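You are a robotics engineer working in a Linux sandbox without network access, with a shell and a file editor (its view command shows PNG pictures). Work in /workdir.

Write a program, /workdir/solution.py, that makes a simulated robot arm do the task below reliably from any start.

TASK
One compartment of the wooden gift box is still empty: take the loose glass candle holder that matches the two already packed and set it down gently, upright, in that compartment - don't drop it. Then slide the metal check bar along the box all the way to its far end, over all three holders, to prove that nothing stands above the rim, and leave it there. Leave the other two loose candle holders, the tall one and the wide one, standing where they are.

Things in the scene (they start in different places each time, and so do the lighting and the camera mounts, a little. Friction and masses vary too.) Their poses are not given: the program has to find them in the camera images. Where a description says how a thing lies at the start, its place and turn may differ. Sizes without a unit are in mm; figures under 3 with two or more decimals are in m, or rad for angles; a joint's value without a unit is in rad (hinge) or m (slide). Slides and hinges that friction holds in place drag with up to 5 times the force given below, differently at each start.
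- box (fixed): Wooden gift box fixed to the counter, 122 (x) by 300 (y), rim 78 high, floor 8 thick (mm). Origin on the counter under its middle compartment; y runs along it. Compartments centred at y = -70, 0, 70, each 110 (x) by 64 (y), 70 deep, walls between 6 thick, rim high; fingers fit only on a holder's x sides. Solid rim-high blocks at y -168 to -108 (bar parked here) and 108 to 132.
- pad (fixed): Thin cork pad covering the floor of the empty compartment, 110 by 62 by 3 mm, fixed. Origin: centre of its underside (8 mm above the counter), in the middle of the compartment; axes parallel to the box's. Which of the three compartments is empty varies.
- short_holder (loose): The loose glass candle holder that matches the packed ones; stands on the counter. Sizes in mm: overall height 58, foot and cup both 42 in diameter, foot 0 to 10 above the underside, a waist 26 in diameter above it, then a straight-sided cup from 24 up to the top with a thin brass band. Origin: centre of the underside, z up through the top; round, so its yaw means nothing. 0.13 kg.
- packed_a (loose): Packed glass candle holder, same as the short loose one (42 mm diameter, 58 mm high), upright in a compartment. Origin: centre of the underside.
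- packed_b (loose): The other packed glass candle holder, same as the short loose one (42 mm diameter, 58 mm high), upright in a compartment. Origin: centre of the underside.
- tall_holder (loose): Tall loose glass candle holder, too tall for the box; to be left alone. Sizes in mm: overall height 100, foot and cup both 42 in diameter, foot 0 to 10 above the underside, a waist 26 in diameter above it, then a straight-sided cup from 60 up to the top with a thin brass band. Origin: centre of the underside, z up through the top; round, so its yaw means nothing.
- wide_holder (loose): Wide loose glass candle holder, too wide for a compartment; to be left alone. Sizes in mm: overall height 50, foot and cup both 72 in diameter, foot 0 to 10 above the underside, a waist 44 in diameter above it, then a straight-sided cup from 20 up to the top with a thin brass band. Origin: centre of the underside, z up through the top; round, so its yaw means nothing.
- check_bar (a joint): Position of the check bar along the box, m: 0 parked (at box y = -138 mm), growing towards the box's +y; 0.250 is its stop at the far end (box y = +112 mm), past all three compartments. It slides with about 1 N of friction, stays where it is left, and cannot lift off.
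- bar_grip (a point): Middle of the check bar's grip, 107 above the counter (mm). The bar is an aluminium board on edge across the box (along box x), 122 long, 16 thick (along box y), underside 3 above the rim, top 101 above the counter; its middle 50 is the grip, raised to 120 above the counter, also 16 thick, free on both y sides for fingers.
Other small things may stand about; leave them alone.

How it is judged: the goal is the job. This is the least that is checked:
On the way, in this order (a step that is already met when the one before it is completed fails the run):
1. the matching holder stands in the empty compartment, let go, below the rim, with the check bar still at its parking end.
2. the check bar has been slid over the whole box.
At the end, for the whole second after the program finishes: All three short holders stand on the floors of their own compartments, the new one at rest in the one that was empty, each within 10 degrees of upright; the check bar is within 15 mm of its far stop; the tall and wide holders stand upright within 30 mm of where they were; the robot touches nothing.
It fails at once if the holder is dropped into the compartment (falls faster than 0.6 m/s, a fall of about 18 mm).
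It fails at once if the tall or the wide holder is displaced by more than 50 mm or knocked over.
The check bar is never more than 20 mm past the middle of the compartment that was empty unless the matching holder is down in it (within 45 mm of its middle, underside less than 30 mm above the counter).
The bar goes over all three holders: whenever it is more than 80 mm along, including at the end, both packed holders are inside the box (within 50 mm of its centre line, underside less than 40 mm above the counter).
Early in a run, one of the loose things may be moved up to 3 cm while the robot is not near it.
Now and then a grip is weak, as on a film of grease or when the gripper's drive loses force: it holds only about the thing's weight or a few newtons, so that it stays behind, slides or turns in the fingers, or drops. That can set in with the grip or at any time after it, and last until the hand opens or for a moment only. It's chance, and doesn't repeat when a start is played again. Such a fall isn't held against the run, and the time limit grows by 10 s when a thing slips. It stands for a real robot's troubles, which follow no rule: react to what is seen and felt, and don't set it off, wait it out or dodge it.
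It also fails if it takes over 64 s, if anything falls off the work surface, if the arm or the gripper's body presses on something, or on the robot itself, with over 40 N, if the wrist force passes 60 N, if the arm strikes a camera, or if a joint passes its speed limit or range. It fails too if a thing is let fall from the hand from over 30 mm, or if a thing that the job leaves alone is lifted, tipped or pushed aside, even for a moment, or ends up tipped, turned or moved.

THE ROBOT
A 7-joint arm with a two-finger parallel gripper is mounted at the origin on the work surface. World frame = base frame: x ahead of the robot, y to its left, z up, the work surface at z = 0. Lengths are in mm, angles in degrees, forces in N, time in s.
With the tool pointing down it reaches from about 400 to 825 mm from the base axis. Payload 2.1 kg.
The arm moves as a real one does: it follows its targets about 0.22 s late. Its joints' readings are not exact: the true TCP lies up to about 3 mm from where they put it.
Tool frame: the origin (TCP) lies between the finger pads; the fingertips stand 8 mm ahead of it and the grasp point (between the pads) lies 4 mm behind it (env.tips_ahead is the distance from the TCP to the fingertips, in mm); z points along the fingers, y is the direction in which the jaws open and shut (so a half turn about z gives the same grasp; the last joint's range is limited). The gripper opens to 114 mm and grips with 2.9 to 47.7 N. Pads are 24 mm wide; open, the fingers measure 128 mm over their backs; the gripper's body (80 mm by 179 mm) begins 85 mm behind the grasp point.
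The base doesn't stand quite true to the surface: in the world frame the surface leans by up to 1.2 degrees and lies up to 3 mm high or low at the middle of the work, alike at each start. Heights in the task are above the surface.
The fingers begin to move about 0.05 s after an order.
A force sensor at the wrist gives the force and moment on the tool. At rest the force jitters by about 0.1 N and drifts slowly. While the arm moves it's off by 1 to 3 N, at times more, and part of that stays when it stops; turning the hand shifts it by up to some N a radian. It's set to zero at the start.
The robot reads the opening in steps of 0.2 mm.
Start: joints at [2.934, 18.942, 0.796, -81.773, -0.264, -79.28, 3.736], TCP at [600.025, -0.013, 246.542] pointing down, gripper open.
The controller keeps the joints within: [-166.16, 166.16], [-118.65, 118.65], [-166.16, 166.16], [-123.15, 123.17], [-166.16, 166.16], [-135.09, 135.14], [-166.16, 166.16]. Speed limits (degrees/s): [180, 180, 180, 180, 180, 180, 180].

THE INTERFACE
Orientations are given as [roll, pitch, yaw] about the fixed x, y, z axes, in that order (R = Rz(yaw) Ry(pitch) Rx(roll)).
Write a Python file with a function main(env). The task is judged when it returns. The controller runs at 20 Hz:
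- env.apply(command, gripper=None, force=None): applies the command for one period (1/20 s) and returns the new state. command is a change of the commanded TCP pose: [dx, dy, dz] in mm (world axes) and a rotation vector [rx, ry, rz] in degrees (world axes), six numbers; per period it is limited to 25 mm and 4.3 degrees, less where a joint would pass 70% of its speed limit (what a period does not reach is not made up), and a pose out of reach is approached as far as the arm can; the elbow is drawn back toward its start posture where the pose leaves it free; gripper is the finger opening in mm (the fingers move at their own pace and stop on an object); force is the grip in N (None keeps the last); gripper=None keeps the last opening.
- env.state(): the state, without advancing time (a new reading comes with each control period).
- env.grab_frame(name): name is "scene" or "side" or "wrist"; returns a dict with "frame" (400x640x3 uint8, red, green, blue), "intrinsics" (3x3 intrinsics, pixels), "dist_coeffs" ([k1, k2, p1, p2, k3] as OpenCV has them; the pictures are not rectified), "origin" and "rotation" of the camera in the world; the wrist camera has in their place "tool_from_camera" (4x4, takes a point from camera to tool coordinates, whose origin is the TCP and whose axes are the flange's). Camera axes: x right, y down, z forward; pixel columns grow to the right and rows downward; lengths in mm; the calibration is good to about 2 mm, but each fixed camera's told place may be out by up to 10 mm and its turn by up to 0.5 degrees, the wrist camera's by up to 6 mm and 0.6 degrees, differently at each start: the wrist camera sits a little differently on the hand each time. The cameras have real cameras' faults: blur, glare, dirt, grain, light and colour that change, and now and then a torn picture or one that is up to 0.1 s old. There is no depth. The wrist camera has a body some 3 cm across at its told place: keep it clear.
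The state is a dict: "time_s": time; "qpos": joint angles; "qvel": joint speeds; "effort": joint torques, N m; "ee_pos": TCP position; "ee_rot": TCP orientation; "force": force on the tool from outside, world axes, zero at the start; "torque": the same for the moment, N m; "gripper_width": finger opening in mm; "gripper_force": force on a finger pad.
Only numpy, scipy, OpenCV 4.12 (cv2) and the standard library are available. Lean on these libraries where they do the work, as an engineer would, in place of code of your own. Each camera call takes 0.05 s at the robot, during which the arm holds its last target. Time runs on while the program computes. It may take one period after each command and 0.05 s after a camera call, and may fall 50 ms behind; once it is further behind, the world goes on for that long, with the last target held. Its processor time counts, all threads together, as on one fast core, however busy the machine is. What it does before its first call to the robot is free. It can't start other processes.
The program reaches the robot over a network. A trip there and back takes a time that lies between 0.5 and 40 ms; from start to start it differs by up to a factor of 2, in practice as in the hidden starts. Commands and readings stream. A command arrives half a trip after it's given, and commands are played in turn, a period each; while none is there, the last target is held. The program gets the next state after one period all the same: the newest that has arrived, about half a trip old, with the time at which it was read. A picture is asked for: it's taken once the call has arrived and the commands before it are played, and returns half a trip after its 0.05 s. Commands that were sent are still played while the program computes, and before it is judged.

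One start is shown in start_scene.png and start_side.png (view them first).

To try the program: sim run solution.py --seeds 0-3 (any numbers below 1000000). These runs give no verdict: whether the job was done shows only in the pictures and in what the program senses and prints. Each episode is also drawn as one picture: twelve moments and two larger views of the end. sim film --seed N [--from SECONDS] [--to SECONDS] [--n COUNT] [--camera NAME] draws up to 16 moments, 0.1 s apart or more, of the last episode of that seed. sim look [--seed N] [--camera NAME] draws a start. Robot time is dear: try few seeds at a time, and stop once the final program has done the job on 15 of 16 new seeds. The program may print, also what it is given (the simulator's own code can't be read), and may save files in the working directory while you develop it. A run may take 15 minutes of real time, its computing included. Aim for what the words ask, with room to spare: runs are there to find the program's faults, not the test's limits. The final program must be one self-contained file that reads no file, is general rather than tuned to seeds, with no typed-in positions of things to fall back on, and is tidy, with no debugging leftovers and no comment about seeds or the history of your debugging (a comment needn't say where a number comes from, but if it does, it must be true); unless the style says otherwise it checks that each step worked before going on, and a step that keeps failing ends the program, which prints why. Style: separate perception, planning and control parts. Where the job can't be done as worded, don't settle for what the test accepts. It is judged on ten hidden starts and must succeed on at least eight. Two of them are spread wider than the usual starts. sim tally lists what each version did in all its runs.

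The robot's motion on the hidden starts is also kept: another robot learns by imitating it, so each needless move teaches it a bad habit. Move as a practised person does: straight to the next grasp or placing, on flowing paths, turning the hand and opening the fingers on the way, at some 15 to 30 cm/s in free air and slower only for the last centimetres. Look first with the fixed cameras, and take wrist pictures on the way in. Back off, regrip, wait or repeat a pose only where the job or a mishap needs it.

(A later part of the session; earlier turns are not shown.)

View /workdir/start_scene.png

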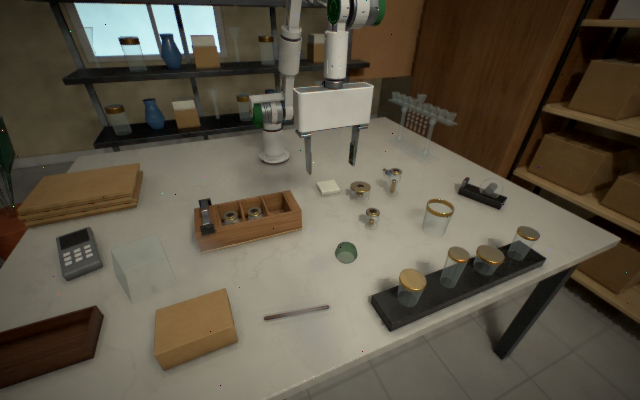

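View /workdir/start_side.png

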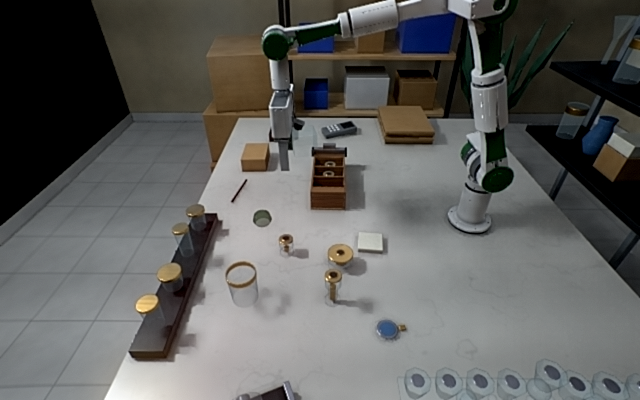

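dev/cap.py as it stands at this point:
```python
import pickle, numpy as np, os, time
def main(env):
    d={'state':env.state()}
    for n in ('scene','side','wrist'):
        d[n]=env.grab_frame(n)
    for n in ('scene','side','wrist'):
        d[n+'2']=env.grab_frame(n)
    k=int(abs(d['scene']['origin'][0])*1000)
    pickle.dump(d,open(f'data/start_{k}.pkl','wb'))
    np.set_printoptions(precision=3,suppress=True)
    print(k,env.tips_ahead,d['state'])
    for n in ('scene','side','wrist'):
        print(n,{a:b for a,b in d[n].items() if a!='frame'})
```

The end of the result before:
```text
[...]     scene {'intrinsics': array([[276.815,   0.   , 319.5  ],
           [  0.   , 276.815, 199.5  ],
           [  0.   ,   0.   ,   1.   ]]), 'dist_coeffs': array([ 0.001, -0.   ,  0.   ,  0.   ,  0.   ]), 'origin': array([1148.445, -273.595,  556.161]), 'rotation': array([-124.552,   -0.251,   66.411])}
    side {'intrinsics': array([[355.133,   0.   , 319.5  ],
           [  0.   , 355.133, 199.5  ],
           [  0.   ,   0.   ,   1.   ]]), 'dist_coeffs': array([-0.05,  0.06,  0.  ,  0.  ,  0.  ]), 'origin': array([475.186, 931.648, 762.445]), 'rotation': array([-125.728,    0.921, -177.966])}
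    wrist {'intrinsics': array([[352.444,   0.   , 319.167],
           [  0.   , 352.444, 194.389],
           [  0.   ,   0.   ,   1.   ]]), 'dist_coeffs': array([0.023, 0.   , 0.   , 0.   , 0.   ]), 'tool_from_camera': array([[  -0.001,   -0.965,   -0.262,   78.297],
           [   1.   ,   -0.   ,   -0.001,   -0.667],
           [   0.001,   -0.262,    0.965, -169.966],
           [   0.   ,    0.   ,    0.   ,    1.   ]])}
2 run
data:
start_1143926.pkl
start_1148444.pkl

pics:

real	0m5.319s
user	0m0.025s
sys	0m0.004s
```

```bash
cd /workdir; rm data/*; sed -i 's/^    print(k.*/    print(k)/; /^    for n in (.scene.,.side.,.wrist.):$/{N;/print(n/d}' dev/cap.py; cat dev/cap.py; sim run dev/cap.py --seeds 0-23 > /tmp/o.txt; python - <<'E'
import re,os,pickle,cv2,numpy as np
t=open('/tmp/o.txt').read()
for s,k in re.findall(r'seed (\d+):.*?printed:\s+(\d+)',t,re.S):
    os.rename(f'data/start_{k}.pkl',f'data/s{s}.pkl')
D=[pickle.load(open(f'data/s{s}.pkl','rb')) for s in range(24)]
for n in ('scene','side','wrist'):
  for j in range(2):
    im=np.vstack([np.hstack([D[j*12+r*3+c][n]['frame'] for c in range(3)]) for r in range(4)])
    cv2.imwrite(f'/tmp/{n}{j}.png',im[...,::-1])
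E
sim tally
```

View /tmp/scene0.png

View /tmp/side0.png

View /tmp/wrist0.png

```text
import pickle, numpy as np, os, time
def main(env):
    d={'state':env.state()}
    for n in ('scene','side','wrist'):
        d[n]=env.grab_frame(n)
    for n in ('scene','side','wrist'):
        d[n+'2']=env.grab_frame(n)
    k=int(abs(d['scene']['origin'][0])*1000)
    pickle.dump(d,open(f'data/start_{k}.pkl','wb'))
    np.set_printoptions(precision=3,suppress=True)
    print(k)
version 1, dev/cap.py: 2 runs, on seeds 0-1; peak wrist force 0 N, highest fall 0 mm, largest shift of a thing to be left alone 0 mm
version 2, dev/cap.py: 24 runs, on seeds 0-23; peak wrist force 0 N, highest fall 0 mm, largest shift of a thing to be left alone 0 mm
The program as it stands hasn't run.
```

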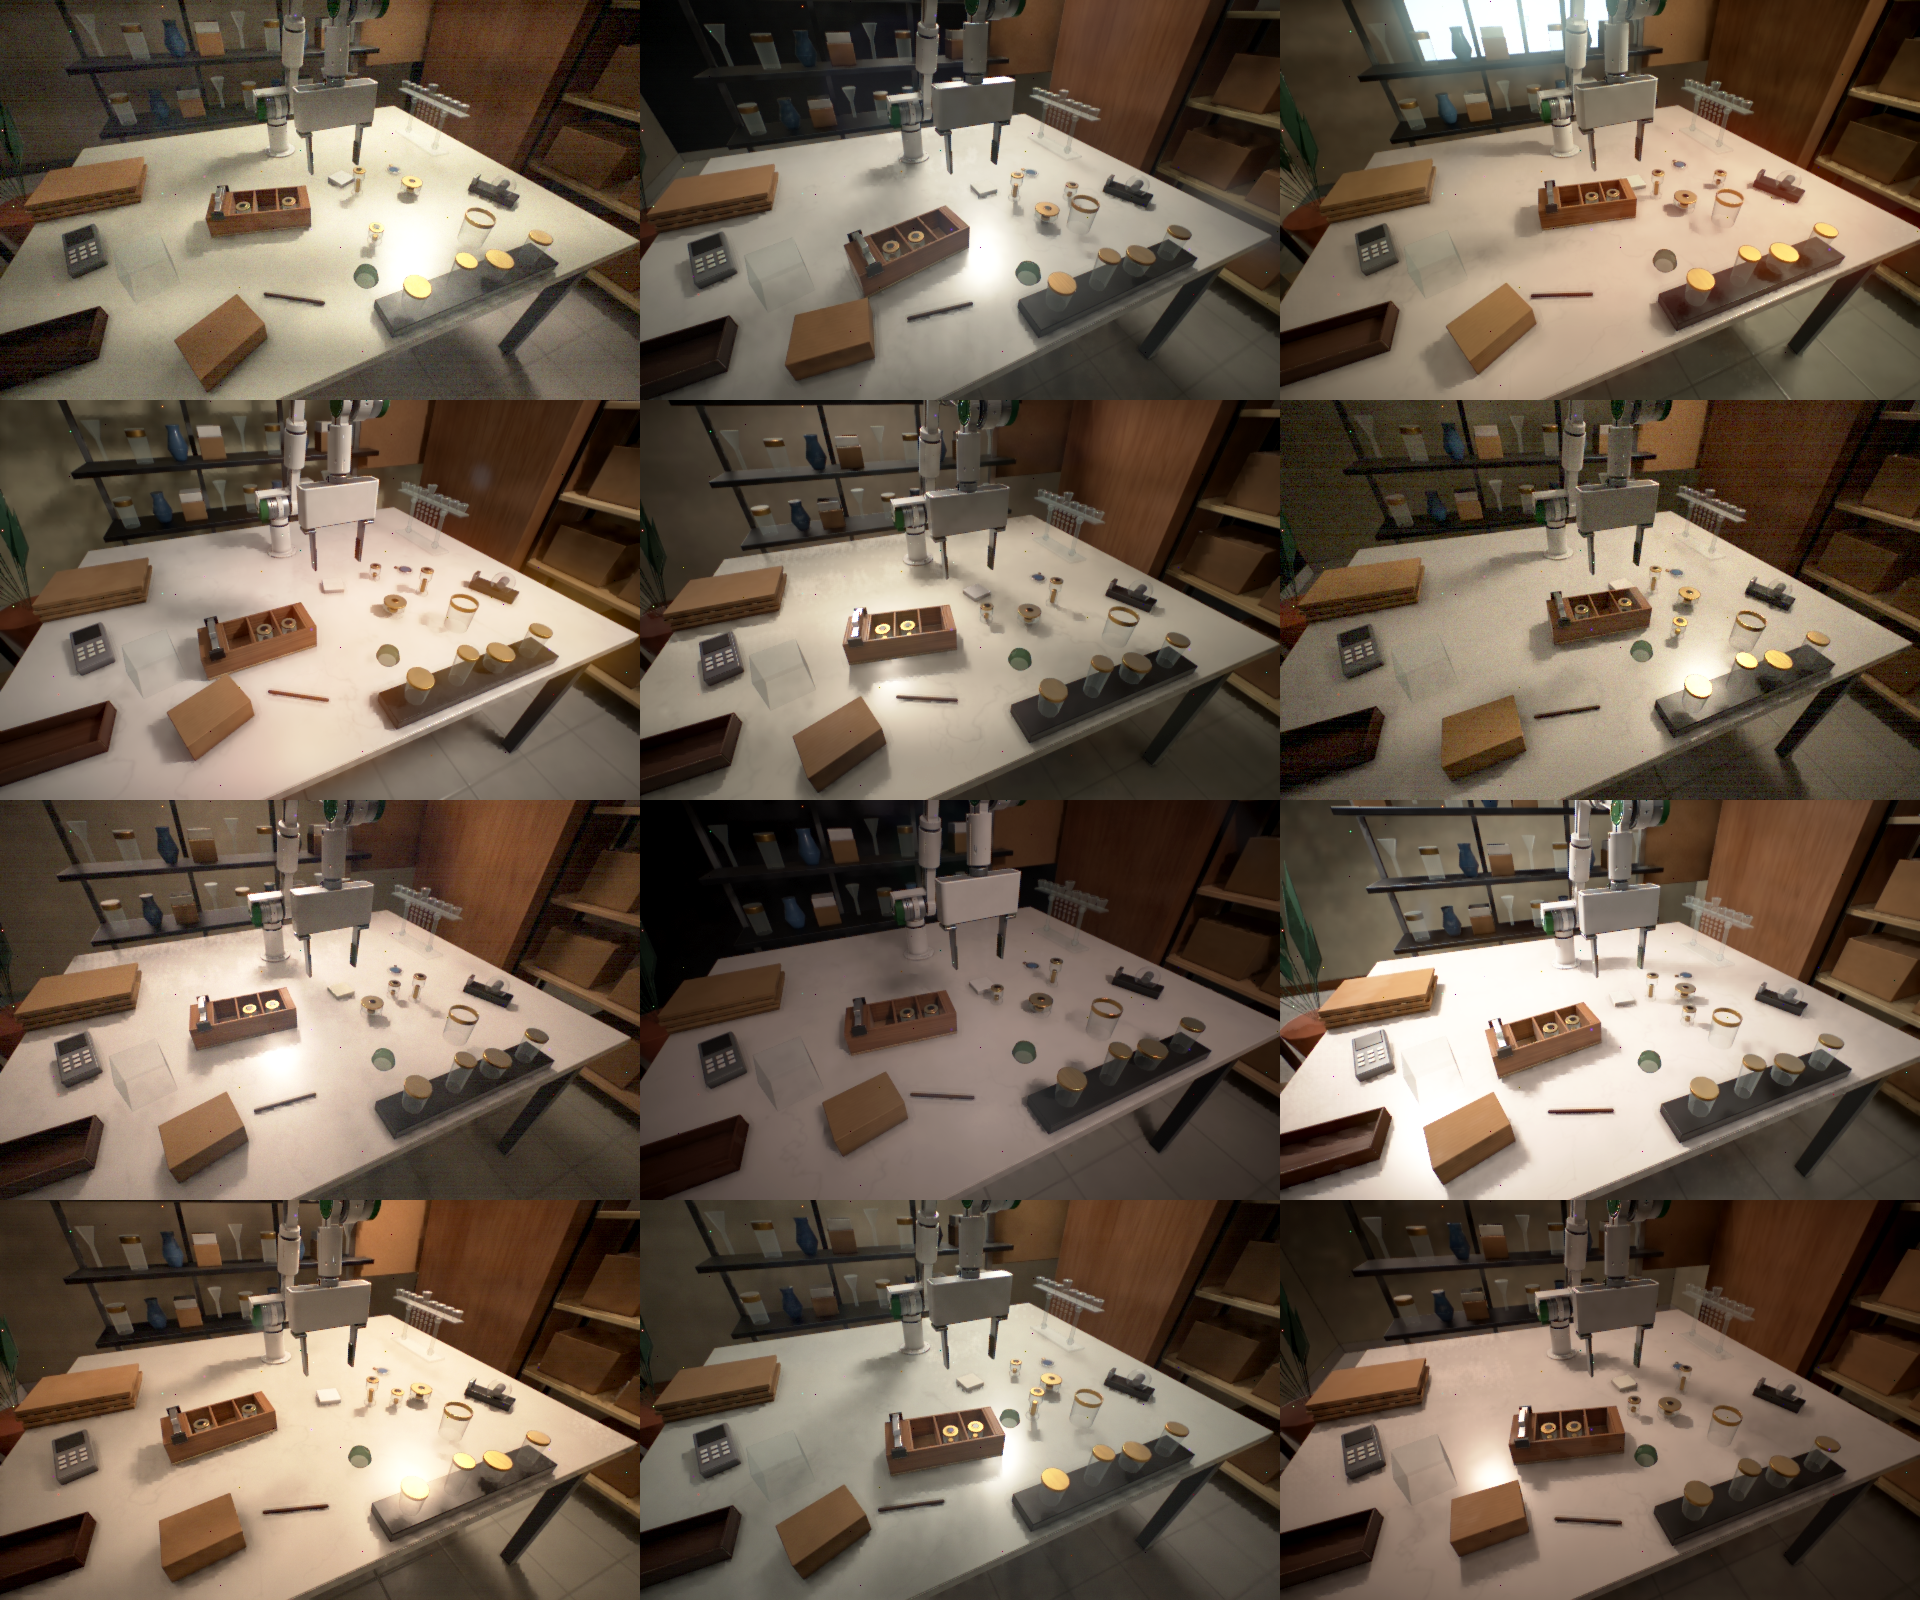

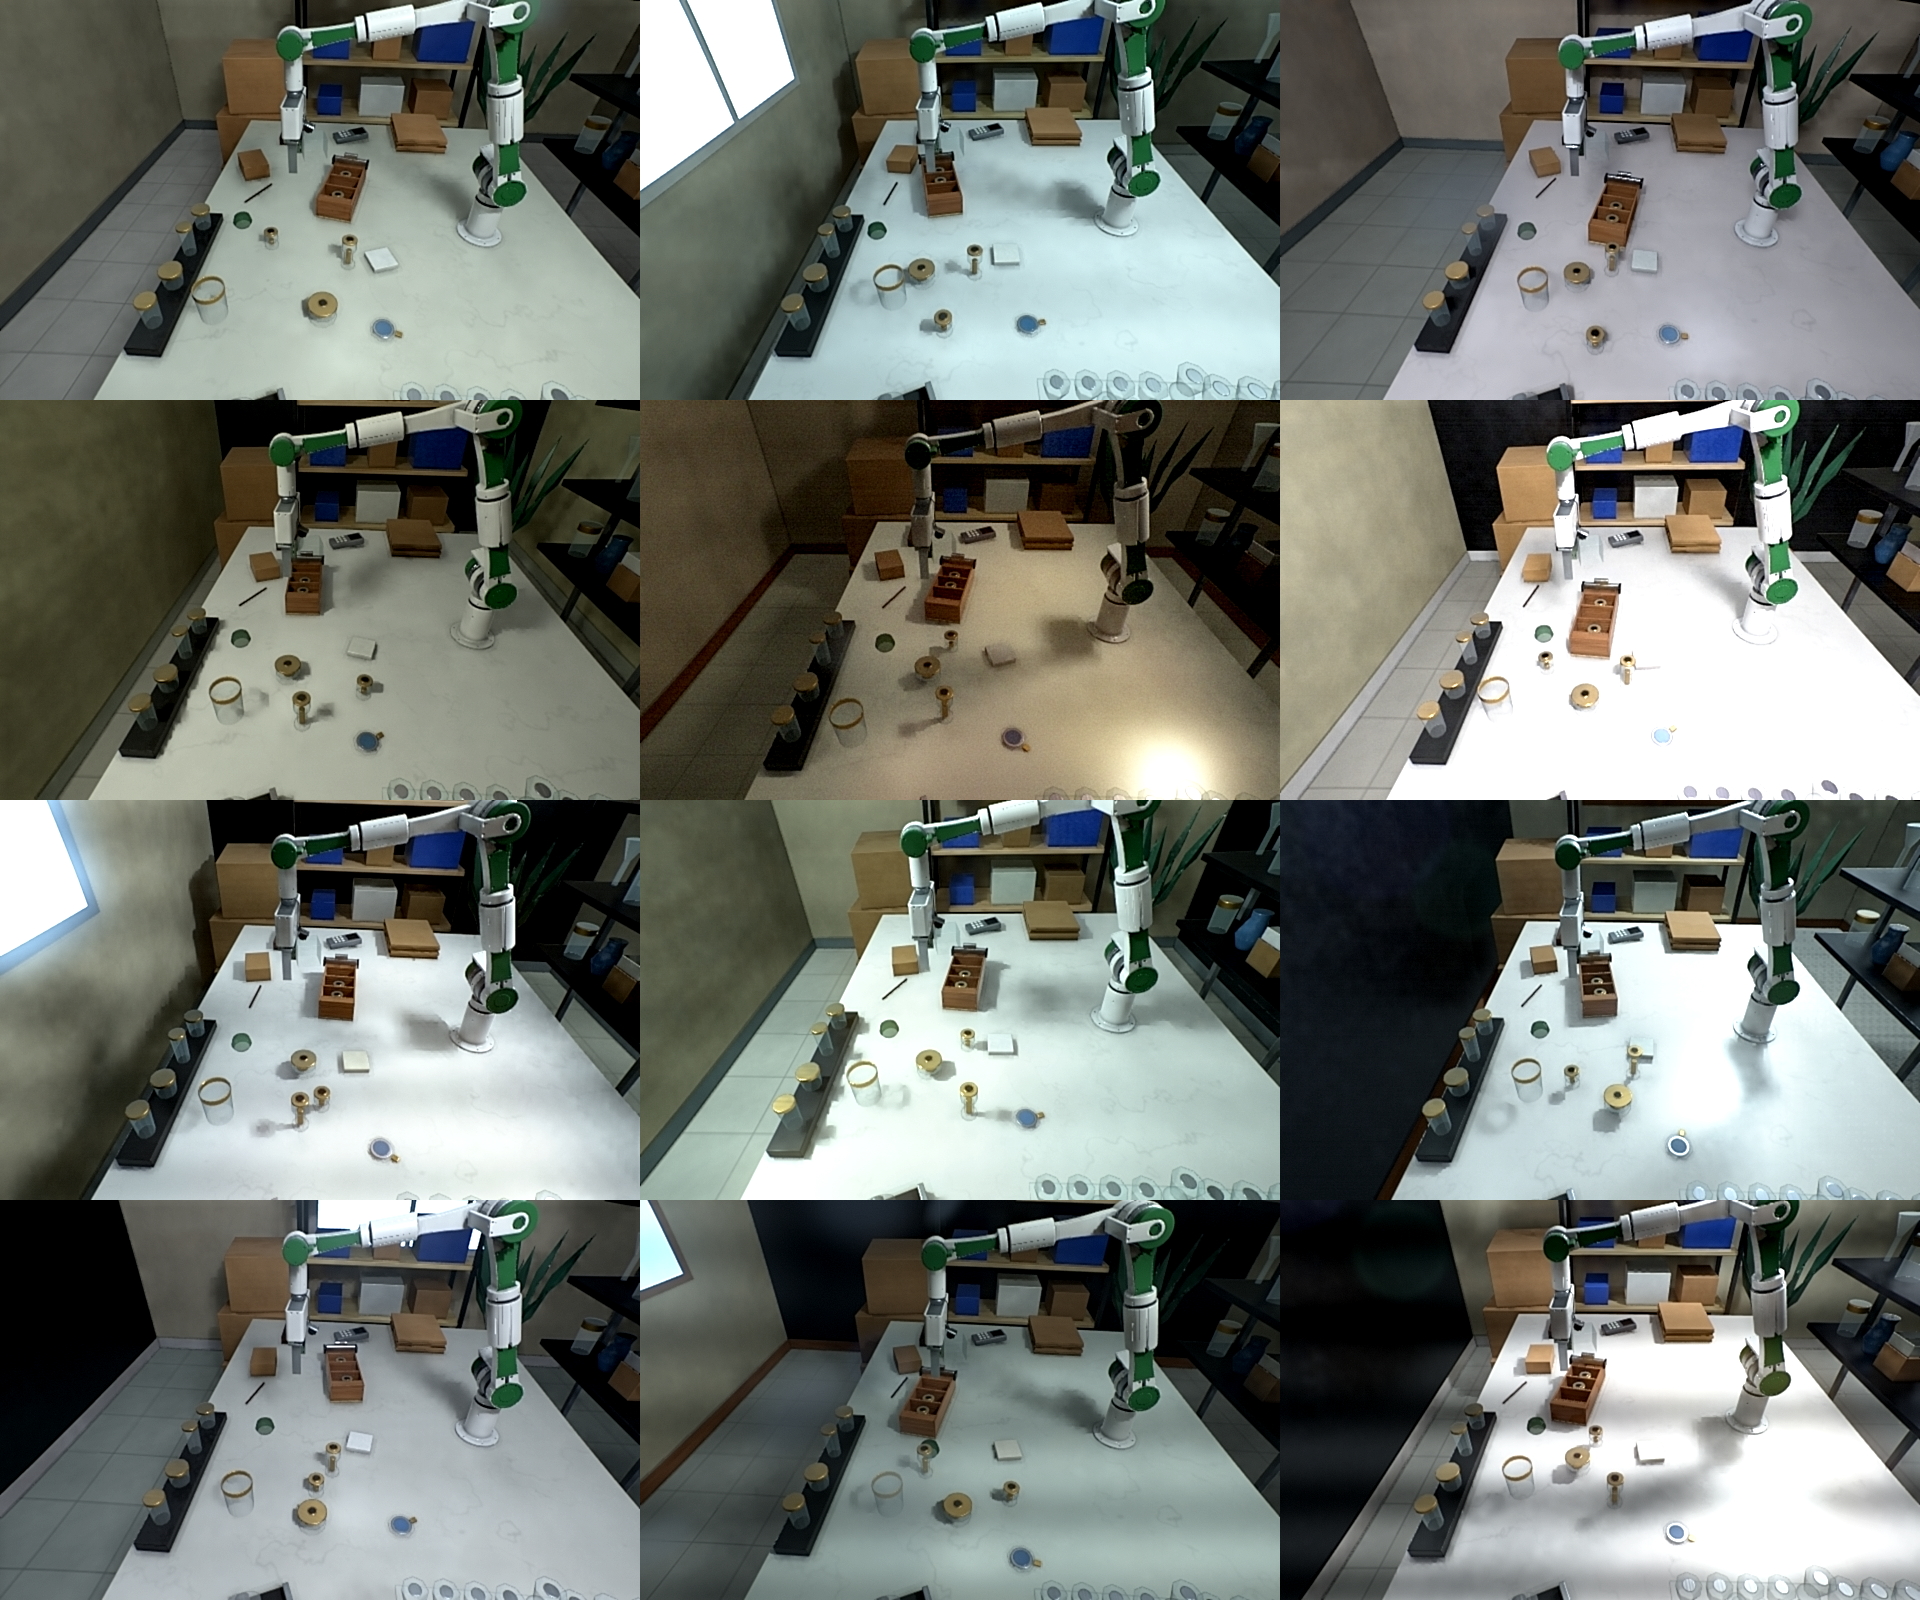

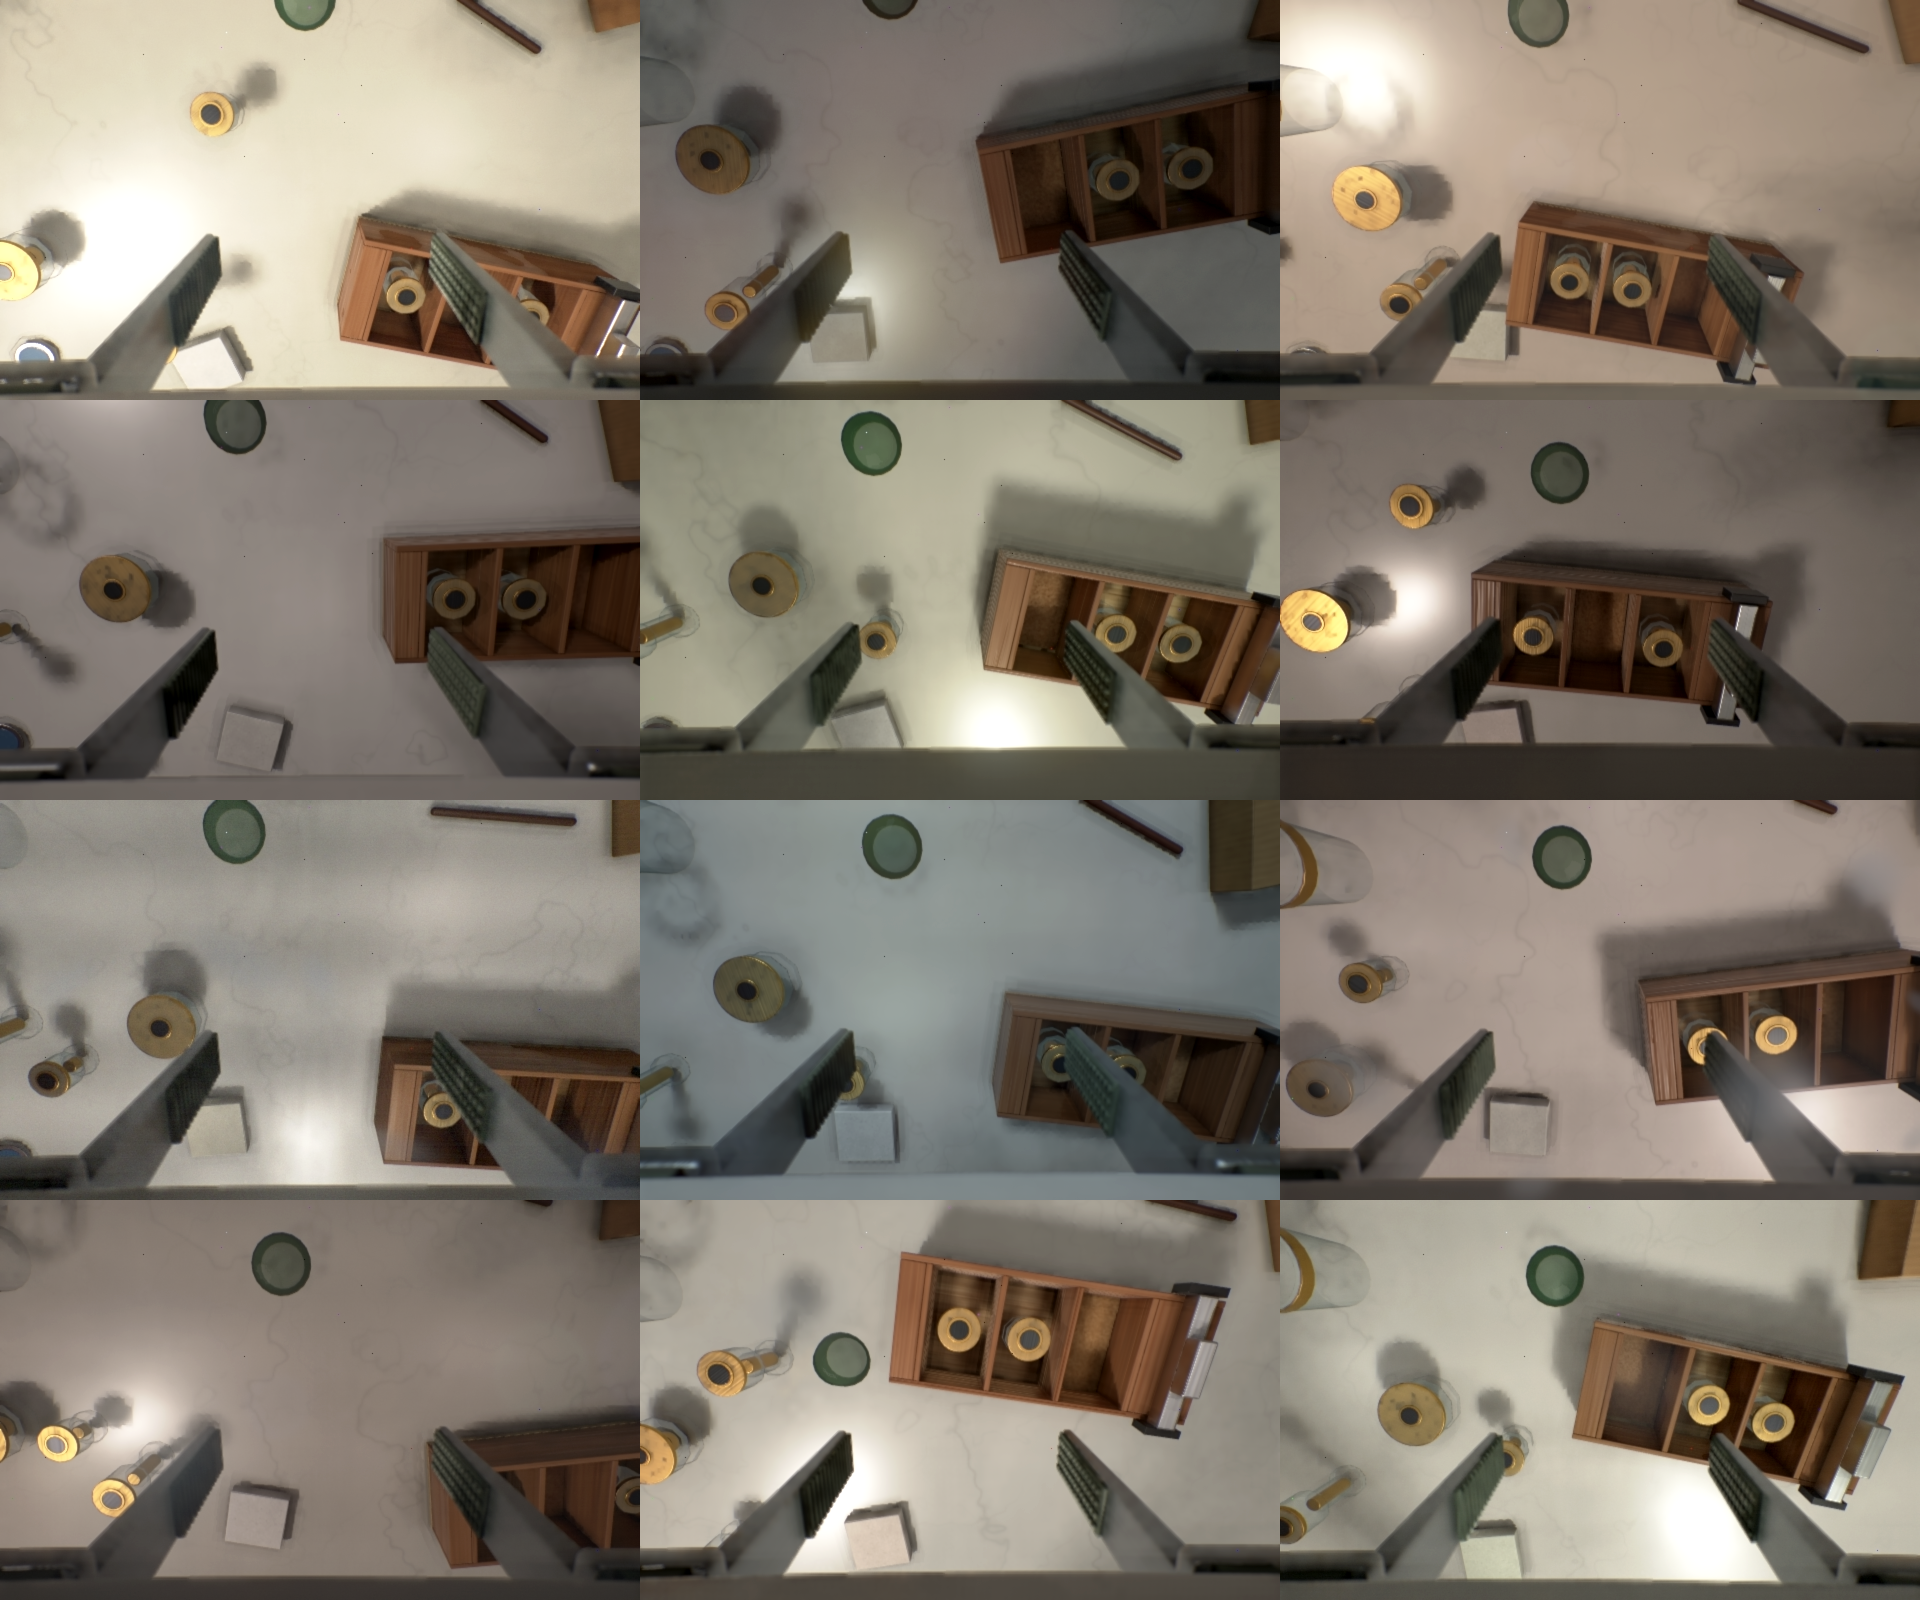

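```bash
cd /workdir; cat > dev/u.py <<'E'
import pickle,cv2,numpy as np
from scipy.spatial.transform import Rotation as Rot
def load(s): return pickle.load(open(f'/workdir/data/s{s}.pkl','rb'))
def cam(d,n):
    f=d[n]
    if 'origin' in f: return Rot.from_euler('xyz',f['rotation'],degrees=True).as_matrix(),np.array(f['origin']),f
    R=Rot.from_euler('xyz',d['state']['ee_rot'],degrees=True).as_matrix();T=f['tool_from_camera']
    return R@T[:3,:3],d['state']['ee_pos']+R@T[:3,3],f
def proj(c,P):
    R,o,f=c;q=(P-o)@R;x=q[...,:2]/q[...,2:];r2=(x**2).sum(-1,keepdims=True);k=f['dist_coeffs'];K=f['intrinsics']
    x=x*(1+k[0]*r2+k[1]*r2*r2);return x*[K[0,0],K[1,1]]+K[:2,2]
def rect(c,z,xs,ys,im=None):
    X,Y=np.meshgrid(xs,ys,indexing='ij');uv=proj(c,np.dstack([X,Y,X*0+z])).astype('f4')
    return cv2.remap(c[2]['frame'] if im is None else im,uv,None,cv2.INTER_CUBIC)
E
cd dev; python - <<'E'
from u import *
d=load(10);cv2.imwrite('/tmp/a.png',cv2.resize(d['wrist']['frame'][...,::-1],None,fx=3,fy=3,interpolation=cv2.INTER_CUBIC))
rows=[]
for s in (0,4,5,11):
    d=load(s);rows.append(np.hstack([rect(cam(d,n),58,np.arange(300,850,1.4),np.arange(-400,500,1.4)) for n in('scene','side','wrist')]))
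cv2.imwrite('/tmp/b.png',np.vstack(rows)[...,::-1])
E
```

View /tmp/a.png

View /tmp/b.png

View /tmp/side1.png

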